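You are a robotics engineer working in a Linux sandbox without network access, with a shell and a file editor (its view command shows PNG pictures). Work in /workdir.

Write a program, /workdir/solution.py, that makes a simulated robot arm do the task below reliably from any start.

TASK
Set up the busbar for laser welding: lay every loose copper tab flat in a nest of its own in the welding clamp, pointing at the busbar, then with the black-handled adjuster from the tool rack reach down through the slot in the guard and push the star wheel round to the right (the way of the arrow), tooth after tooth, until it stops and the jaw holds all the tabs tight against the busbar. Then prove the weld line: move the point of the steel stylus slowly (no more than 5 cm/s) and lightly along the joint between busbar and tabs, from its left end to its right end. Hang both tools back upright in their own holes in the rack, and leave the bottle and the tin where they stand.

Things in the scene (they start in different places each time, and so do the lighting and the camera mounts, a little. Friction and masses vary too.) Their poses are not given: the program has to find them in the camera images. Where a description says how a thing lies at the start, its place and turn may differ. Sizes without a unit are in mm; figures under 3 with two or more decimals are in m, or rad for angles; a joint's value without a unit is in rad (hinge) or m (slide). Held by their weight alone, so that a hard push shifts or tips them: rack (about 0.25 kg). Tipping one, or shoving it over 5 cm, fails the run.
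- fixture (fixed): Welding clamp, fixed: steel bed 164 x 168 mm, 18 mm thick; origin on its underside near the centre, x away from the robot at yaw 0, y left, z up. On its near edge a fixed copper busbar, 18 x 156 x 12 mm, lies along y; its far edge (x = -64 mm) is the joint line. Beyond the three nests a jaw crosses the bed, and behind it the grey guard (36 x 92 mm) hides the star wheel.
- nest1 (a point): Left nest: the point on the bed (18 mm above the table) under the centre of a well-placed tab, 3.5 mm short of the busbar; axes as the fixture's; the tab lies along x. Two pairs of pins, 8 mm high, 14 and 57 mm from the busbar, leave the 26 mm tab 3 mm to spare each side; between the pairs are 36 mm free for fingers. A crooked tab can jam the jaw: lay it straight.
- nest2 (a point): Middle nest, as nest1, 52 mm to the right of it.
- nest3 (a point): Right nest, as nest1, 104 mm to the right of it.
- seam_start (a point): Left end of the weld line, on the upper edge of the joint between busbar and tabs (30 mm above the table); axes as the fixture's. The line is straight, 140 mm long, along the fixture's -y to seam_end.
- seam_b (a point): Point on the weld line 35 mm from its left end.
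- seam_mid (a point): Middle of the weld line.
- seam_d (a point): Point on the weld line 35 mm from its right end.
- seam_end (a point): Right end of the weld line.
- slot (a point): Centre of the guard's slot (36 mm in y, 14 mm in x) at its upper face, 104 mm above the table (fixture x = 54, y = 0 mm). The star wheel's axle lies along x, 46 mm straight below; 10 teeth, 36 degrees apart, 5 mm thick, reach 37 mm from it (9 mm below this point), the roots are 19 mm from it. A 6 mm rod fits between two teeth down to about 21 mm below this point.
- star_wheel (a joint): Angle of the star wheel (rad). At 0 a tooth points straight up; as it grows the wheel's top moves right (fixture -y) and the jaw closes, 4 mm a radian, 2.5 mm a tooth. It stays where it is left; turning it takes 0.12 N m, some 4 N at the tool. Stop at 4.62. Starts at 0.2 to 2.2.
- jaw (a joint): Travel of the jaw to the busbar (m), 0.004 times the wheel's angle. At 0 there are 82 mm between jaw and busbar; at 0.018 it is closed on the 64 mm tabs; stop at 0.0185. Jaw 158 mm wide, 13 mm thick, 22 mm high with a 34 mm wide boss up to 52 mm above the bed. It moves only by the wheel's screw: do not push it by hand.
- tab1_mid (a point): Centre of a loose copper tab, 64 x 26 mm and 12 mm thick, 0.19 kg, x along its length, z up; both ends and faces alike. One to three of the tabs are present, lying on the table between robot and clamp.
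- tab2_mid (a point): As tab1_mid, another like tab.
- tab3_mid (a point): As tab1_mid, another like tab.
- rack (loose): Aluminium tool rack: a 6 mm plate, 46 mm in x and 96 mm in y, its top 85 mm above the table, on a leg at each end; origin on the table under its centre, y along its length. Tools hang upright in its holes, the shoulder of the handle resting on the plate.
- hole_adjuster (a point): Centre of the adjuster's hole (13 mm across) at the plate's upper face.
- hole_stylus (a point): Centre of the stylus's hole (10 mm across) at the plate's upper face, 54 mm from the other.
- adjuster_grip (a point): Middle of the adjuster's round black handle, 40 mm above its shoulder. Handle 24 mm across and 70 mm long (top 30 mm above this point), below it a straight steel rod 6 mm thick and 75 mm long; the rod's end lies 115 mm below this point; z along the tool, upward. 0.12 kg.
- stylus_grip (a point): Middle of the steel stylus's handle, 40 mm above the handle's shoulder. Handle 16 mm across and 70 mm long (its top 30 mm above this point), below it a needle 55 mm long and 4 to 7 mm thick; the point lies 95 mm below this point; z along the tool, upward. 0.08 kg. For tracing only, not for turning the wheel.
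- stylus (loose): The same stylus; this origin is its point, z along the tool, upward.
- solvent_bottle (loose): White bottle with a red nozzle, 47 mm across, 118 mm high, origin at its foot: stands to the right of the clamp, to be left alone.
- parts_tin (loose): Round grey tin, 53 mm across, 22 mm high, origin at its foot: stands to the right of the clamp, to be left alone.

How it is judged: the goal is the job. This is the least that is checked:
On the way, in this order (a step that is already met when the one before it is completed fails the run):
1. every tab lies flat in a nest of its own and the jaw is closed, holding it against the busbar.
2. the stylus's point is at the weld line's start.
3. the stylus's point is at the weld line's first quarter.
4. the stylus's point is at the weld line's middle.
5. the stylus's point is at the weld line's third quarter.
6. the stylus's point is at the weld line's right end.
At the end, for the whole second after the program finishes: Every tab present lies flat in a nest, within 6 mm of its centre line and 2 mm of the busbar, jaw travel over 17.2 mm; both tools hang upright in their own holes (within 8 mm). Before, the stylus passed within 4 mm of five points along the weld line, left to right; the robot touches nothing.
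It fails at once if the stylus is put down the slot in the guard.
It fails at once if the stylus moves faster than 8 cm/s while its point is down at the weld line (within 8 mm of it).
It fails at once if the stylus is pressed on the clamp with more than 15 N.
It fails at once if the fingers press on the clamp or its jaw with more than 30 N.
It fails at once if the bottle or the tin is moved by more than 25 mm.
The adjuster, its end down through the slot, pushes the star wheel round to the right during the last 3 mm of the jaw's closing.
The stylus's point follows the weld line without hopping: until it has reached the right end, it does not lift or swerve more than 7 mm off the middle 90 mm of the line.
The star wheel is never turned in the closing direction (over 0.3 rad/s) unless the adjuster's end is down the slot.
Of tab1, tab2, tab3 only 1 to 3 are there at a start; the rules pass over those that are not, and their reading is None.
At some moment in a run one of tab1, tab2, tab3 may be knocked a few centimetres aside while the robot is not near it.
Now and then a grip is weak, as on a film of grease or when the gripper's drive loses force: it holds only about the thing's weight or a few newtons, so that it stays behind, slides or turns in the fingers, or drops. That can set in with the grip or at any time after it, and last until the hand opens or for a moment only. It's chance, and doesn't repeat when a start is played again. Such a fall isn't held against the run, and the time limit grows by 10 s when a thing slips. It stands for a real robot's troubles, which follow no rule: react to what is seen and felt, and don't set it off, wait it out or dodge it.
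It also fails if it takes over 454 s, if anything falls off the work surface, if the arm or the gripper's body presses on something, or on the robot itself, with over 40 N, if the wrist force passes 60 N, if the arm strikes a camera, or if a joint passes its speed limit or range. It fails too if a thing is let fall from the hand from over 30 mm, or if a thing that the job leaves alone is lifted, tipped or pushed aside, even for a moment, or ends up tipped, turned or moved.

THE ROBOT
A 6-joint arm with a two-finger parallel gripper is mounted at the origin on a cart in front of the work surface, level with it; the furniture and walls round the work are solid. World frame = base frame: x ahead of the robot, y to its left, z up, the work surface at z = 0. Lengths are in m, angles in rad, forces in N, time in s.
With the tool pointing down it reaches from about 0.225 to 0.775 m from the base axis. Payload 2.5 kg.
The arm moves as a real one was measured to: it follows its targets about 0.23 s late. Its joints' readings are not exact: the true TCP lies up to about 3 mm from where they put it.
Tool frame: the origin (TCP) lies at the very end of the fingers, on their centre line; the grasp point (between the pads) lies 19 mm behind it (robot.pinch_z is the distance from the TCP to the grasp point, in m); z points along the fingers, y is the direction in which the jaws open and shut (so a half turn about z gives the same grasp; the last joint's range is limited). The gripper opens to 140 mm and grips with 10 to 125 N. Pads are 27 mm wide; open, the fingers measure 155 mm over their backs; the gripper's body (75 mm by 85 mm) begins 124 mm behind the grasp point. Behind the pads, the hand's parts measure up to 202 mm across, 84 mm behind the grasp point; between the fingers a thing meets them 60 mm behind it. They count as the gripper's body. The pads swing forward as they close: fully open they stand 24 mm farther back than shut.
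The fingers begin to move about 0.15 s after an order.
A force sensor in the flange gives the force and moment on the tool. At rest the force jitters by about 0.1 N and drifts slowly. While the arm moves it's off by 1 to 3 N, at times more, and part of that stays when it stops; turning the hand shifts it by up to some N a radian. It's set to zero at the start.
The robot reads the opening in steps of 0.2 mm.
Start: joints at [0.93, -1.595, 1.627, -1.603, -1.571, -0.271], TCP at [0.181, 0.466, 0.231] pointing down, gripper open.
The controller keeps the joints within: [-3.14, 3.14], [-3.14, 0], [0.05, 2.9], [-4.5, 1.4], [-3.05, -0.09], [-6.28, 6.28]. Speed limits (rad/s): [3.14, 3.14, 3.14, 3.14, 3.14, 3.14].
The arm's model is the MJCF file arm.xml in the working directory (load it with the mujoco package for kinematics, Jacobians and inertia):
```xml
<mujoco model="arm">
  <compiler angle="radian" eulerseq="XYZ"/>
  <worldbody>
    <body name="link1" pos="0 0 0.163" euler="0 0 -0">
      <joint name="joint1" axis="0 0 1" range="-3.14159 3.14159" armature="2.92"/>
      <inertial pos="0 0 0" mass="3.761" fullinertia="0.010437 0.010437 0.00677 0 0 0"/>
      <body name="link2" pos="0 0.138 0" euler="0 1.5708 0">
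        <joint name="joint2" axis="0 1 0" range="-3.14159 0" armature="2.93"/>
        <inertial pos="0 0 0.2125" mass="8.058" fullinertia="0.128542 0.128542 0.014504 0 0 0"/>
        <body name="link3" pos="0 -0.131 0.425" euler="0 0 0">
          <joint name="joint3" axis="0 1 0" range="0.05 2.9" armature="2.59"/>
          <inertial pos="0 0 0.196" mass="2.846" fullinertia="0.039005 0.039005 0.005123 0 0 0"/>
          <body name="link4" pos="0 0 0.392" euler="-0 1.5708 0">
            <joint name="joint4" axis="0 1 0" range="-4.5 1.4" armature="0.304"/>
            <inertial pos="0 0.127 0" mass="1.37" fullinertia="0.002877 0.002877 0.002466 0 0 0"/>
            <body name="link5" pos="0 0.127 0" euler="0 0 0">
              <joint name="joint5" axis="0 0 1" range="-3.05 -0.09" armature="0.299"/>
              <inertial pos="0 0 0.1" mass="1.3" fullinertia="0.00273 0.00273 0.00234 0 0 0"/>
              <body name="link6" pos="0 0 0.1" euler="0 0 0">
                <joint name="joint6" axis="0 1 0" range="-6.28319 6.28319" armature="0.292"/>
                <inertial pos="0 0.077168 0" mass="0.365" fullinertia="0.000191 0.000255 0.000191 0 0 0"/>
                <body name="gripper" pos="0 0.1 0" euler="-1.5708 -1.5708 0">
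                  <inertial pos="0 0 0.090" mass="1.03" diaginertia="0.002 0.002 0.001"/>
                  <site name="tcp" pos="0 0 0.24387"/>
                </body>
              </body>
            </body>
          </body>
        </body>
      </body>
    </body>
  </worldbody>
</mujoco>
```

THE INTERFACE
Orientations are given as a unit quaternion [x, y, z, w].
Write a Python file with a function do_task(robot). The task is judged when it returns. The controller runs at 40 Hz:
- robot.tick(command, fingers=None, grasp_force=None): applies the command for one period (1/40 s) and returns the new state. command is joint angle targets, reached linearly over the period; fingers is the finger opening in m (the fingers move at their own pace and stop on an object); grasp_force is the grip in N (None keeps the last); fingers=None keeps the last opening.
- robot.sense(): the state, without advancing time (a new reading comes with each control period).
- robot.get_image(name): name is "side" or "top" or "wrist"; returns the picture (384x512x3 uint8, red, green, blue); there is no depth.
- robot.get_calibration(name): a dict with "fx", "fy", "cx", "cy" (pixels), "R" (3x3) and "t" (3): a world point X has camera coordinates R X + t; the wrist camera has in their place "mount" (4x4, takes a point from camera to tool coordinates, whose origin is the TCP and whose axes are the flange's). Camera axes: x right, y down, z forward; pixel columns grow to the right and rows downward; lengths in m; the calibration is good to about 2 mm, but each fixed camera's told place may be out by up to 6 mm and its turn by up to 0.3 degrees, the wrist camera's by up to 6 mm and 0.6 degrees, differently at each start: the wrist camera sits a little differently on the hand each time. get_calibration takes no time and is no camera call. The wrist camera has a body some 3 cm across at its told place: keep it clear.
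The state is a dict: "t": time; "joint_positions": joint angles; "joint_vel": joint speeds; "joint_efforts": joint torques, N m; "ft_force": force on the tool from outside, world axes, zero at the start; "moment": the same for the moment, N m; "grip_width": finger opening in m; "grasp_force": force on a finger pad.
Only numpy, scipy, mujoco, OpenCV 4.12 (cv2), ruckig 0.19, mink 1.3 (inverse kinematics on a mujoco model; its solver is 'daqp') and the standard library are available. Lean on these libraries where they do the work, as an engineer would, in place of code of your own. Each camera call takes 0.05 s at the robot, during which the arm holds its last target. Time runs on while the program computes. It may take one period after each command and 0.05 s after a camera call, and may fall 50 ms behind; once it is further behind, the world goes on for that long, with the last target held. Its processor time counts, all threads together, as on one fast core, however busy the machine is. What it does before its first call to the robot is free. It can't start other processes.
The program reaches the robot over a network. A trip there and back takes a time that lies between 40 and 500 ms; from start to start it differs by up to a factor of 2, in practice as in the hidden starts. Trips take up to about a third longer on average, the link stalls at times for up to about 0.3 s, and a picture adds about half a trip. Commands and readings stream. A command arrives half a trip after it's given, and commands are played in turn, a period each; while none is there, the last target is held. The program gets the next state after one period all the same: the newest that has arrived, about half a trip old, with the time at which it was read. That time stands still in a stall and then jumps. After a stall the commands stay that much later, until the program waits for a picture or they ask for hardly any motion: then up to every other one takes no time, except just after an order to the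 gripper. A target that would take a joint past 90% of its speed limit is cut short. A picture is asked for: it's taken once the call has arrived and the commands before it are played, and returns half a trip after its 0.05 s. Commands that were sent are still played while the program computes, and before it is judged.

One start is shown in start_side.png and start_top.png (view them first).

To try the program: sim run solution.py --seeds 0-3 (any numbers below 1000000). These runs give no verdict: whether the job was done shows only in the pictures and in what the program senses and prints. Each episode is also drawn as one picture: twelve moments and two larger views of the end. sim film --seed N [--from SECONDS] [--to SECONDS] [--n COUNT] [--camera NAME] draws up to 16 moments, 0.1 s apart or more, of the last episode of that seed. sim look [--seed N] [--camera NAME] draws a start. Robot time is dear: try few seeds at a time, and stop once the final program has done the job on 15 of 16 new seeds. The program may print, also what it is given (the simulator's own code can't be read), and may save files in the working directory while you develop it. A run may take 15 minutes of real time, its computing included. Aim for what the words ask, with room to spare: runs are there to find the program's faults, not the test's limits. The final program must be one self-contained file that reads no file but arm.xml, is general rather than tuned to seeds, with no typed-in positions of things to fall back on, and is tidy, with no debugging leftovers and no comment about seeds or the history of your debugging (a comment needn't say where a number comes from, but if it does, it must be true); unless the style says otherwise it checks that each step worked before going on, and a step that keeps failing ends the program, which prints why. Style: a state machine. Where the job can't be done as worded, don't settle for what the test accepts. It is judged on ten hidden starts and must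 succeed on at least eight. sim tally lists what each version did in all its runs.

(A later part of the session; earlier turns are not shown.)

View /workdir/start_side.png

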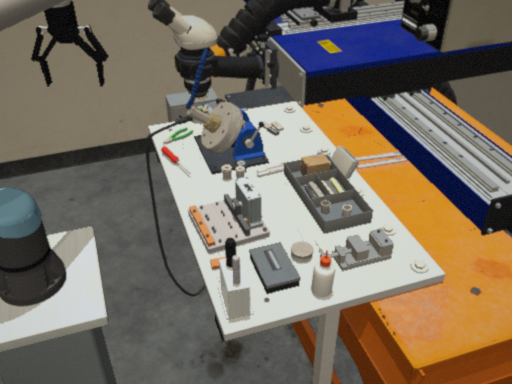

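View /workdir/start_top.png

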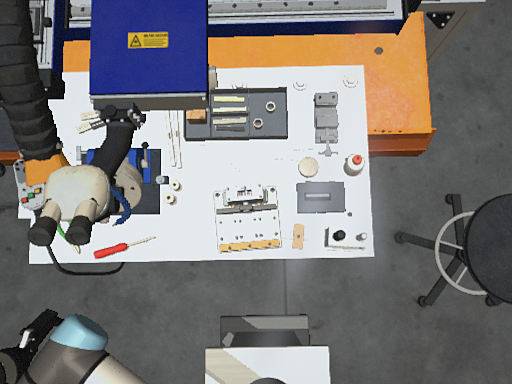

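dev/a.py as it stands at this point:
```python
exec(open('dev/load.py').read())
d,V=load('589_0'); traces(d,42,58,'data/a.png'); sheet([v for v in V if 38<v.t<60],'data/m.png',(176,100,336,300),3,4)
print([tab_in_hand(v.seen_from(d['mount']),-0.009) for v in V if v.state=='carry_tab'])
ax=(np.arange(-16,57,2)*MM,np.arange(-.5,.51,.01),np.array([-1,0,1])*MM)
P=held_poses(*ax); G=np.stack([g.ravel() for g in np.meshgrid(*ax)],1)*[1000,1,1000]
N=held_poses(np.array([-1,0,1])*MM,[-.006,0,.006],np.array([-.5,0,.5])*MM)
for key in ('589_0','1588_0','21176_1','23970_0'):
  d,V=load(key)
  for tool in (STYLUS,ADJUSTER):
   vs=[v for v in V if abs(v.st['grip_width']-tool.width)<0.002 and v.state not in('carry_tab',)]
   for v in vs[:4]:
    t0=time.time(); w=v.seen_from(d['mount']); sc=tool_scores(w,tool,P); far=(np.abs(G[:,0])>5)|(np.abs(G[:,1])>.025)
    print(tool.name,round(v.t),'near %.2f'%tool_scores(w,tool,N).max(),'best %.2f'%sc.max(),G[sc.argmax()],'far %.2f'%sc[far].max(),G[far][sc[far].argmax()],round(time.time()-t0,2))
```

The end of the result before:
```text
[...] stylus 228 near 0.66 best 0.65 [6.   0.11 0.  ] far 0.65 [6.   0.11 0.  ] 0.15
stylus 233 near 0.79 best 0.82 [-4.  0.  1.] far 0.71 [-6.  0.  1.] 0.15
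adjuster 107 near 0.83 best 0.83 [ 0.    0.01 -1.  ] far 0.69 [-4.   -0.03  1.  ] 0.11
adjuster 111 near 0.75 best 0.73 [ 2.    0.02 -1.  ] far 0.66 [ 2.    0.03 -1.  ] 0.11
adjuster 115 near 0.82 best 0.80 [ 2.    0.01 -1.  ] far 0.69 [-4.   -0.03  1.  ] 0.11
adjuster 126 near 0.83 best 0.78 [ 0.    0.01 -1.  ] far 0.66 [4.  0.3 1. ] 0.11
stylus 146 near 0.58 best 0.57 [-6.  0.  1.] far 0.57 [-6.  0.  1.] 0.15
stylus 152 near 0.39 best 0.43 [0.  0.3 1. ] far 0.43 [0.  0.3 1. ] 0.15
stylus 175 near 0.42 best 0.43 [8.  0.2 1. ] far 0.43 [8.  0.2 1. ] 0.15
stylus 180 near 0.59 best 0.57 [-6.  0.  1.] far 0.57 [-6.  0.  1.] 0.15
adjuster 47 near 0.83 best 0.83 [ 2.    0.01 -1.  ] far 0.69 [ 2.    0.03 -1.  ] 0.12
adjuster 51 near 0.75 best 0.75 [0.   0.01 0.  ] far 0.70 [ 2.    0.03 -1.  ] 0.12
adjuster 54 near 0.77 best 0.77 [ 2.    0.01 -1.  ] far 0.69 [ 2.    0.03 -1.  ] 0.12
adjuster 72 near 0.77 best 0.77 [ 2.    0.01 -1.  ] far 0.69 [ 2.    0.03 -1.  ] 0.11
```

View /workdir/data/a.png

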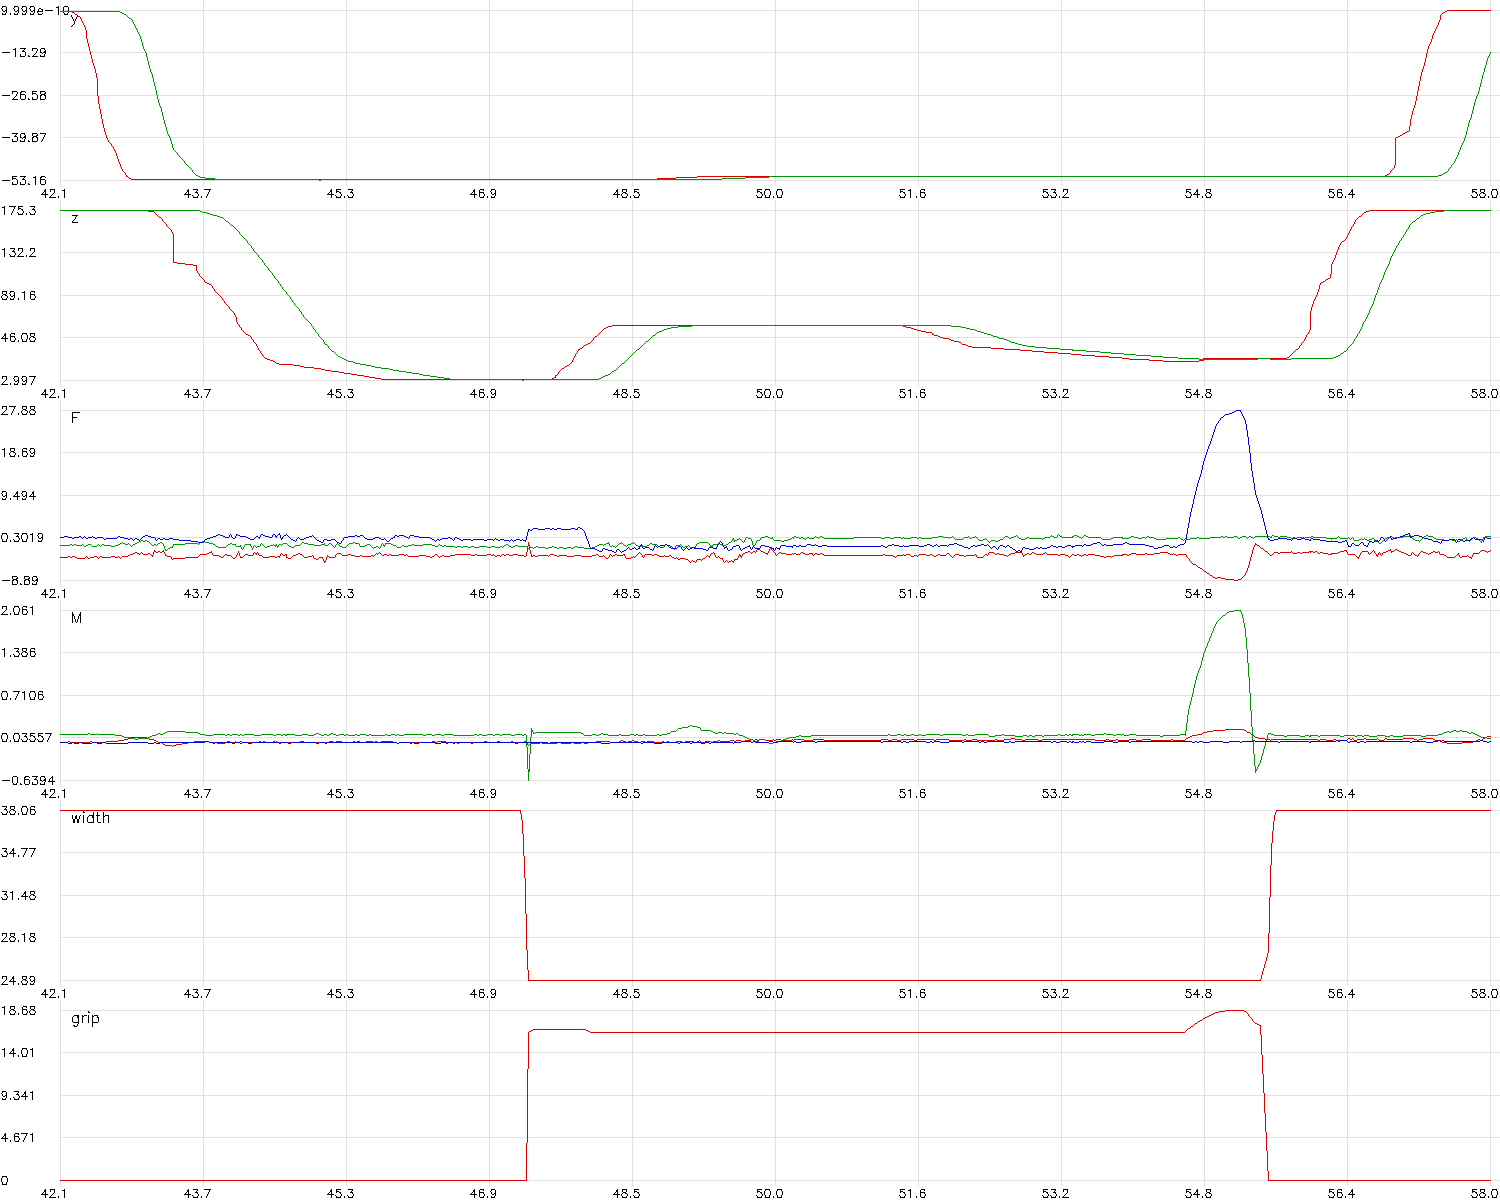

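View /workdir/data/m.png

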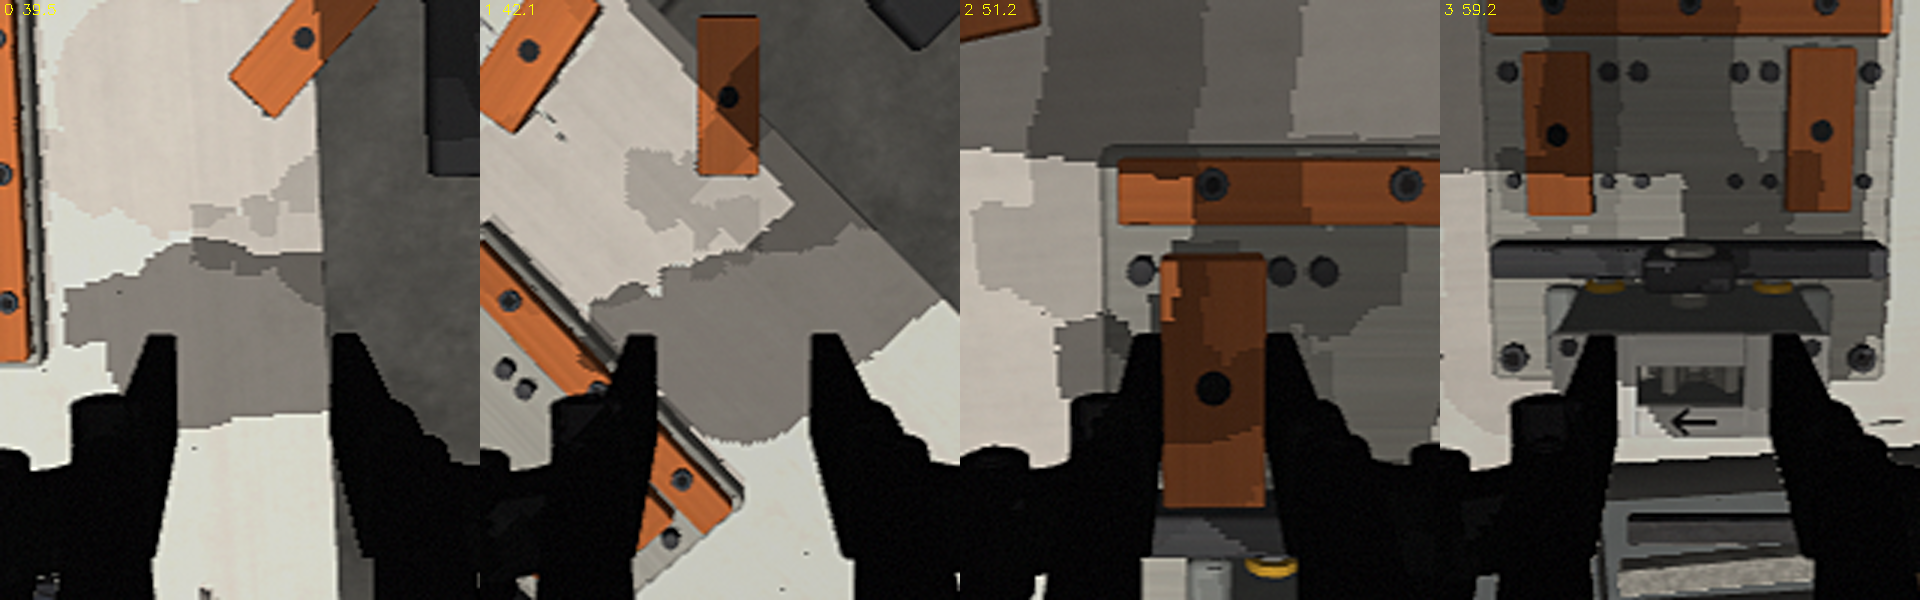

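```bash
cd /workdir; cat > dev/a.py <<'E'
exec(open('dev/load.py').read())
d,V=load('589_0'); traces(d,22,26,'data/a.png')
d,V=load('1588_0'); traces(d,85,97,'data/b.png')
a,b=cv2.imread('data/a.png'),cv2.imread('data/b.png'); cv2.imwrite('data/a.png',cv2.resize(np.hstack([a,b]),None,fx=.65,fy=.8,interpolation=cv2.INTER_AREA))
sheet([v for v in V if 80<v.t<100],'data/m.png',(176,100,336,300),3,4)
for key in ('589_0','1588_0','21176_1','23970_0','14246_0','25288_0'):
  d,V=load(key)
  for v in V:
    if v.state=='carry_tab':
        w=v.seen_from(d['mount']); xs=np.arange(-46,46,.1)*MM; c=sample(w.copper(),w.project(np.c_[xs,0*xs,0*xs-.009]))>0; print(key,round(v.t),(xs[np.flatnonzero(np.diff(c))]*1000).round(1))
E
python3 dev/a.py
```

View /workdir/data/a.png

View /workdir/data/m.png

```text
589_0 28 [-31.5  -4.2   4.6  34.2  41.6]
589_0 51 [-29.5  -2.7   6.   34.9  41.6]
589_0 71 [-31.5  -4.2   4.5  34.   41.6]
1588_0 51 [-31.4  -4.2   4.4  33.8  41.3]
1588_0 72 [-31.   -3.7   5.1  34.3  41.7]
1588_0 91 [-29.8  -2.9   5.9  34.6  41.8]
21176_1 29 [-31.6  -4.2   4.5  34.2  41.9]
21176_1 69 [-31.3  -4.1   4.6  34.5  41.3]
21176_1 88 [-31.8  -4.2   4.3  34.1  42.6]
23970_0 25 [-31.5  -4.3   4.5  34.1  41.7]
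14246_0 32 [-30.6  -3.7   5.1  34.7  42.5]
14246_0 51 [-31.5  -4.1   4.7  34.4  42.4]
14246_0 72 [-31.4  -4.1   4.7  34.3  42.4]
25288_0 28 [-31.3  -4.    4.6  34.1  41. ]
25288_0 57 [-30.   -3.2   5.2  34.6  41.2]
25288_0 78 [-31.4  -4.1   4.6  33.9  41.2]
```

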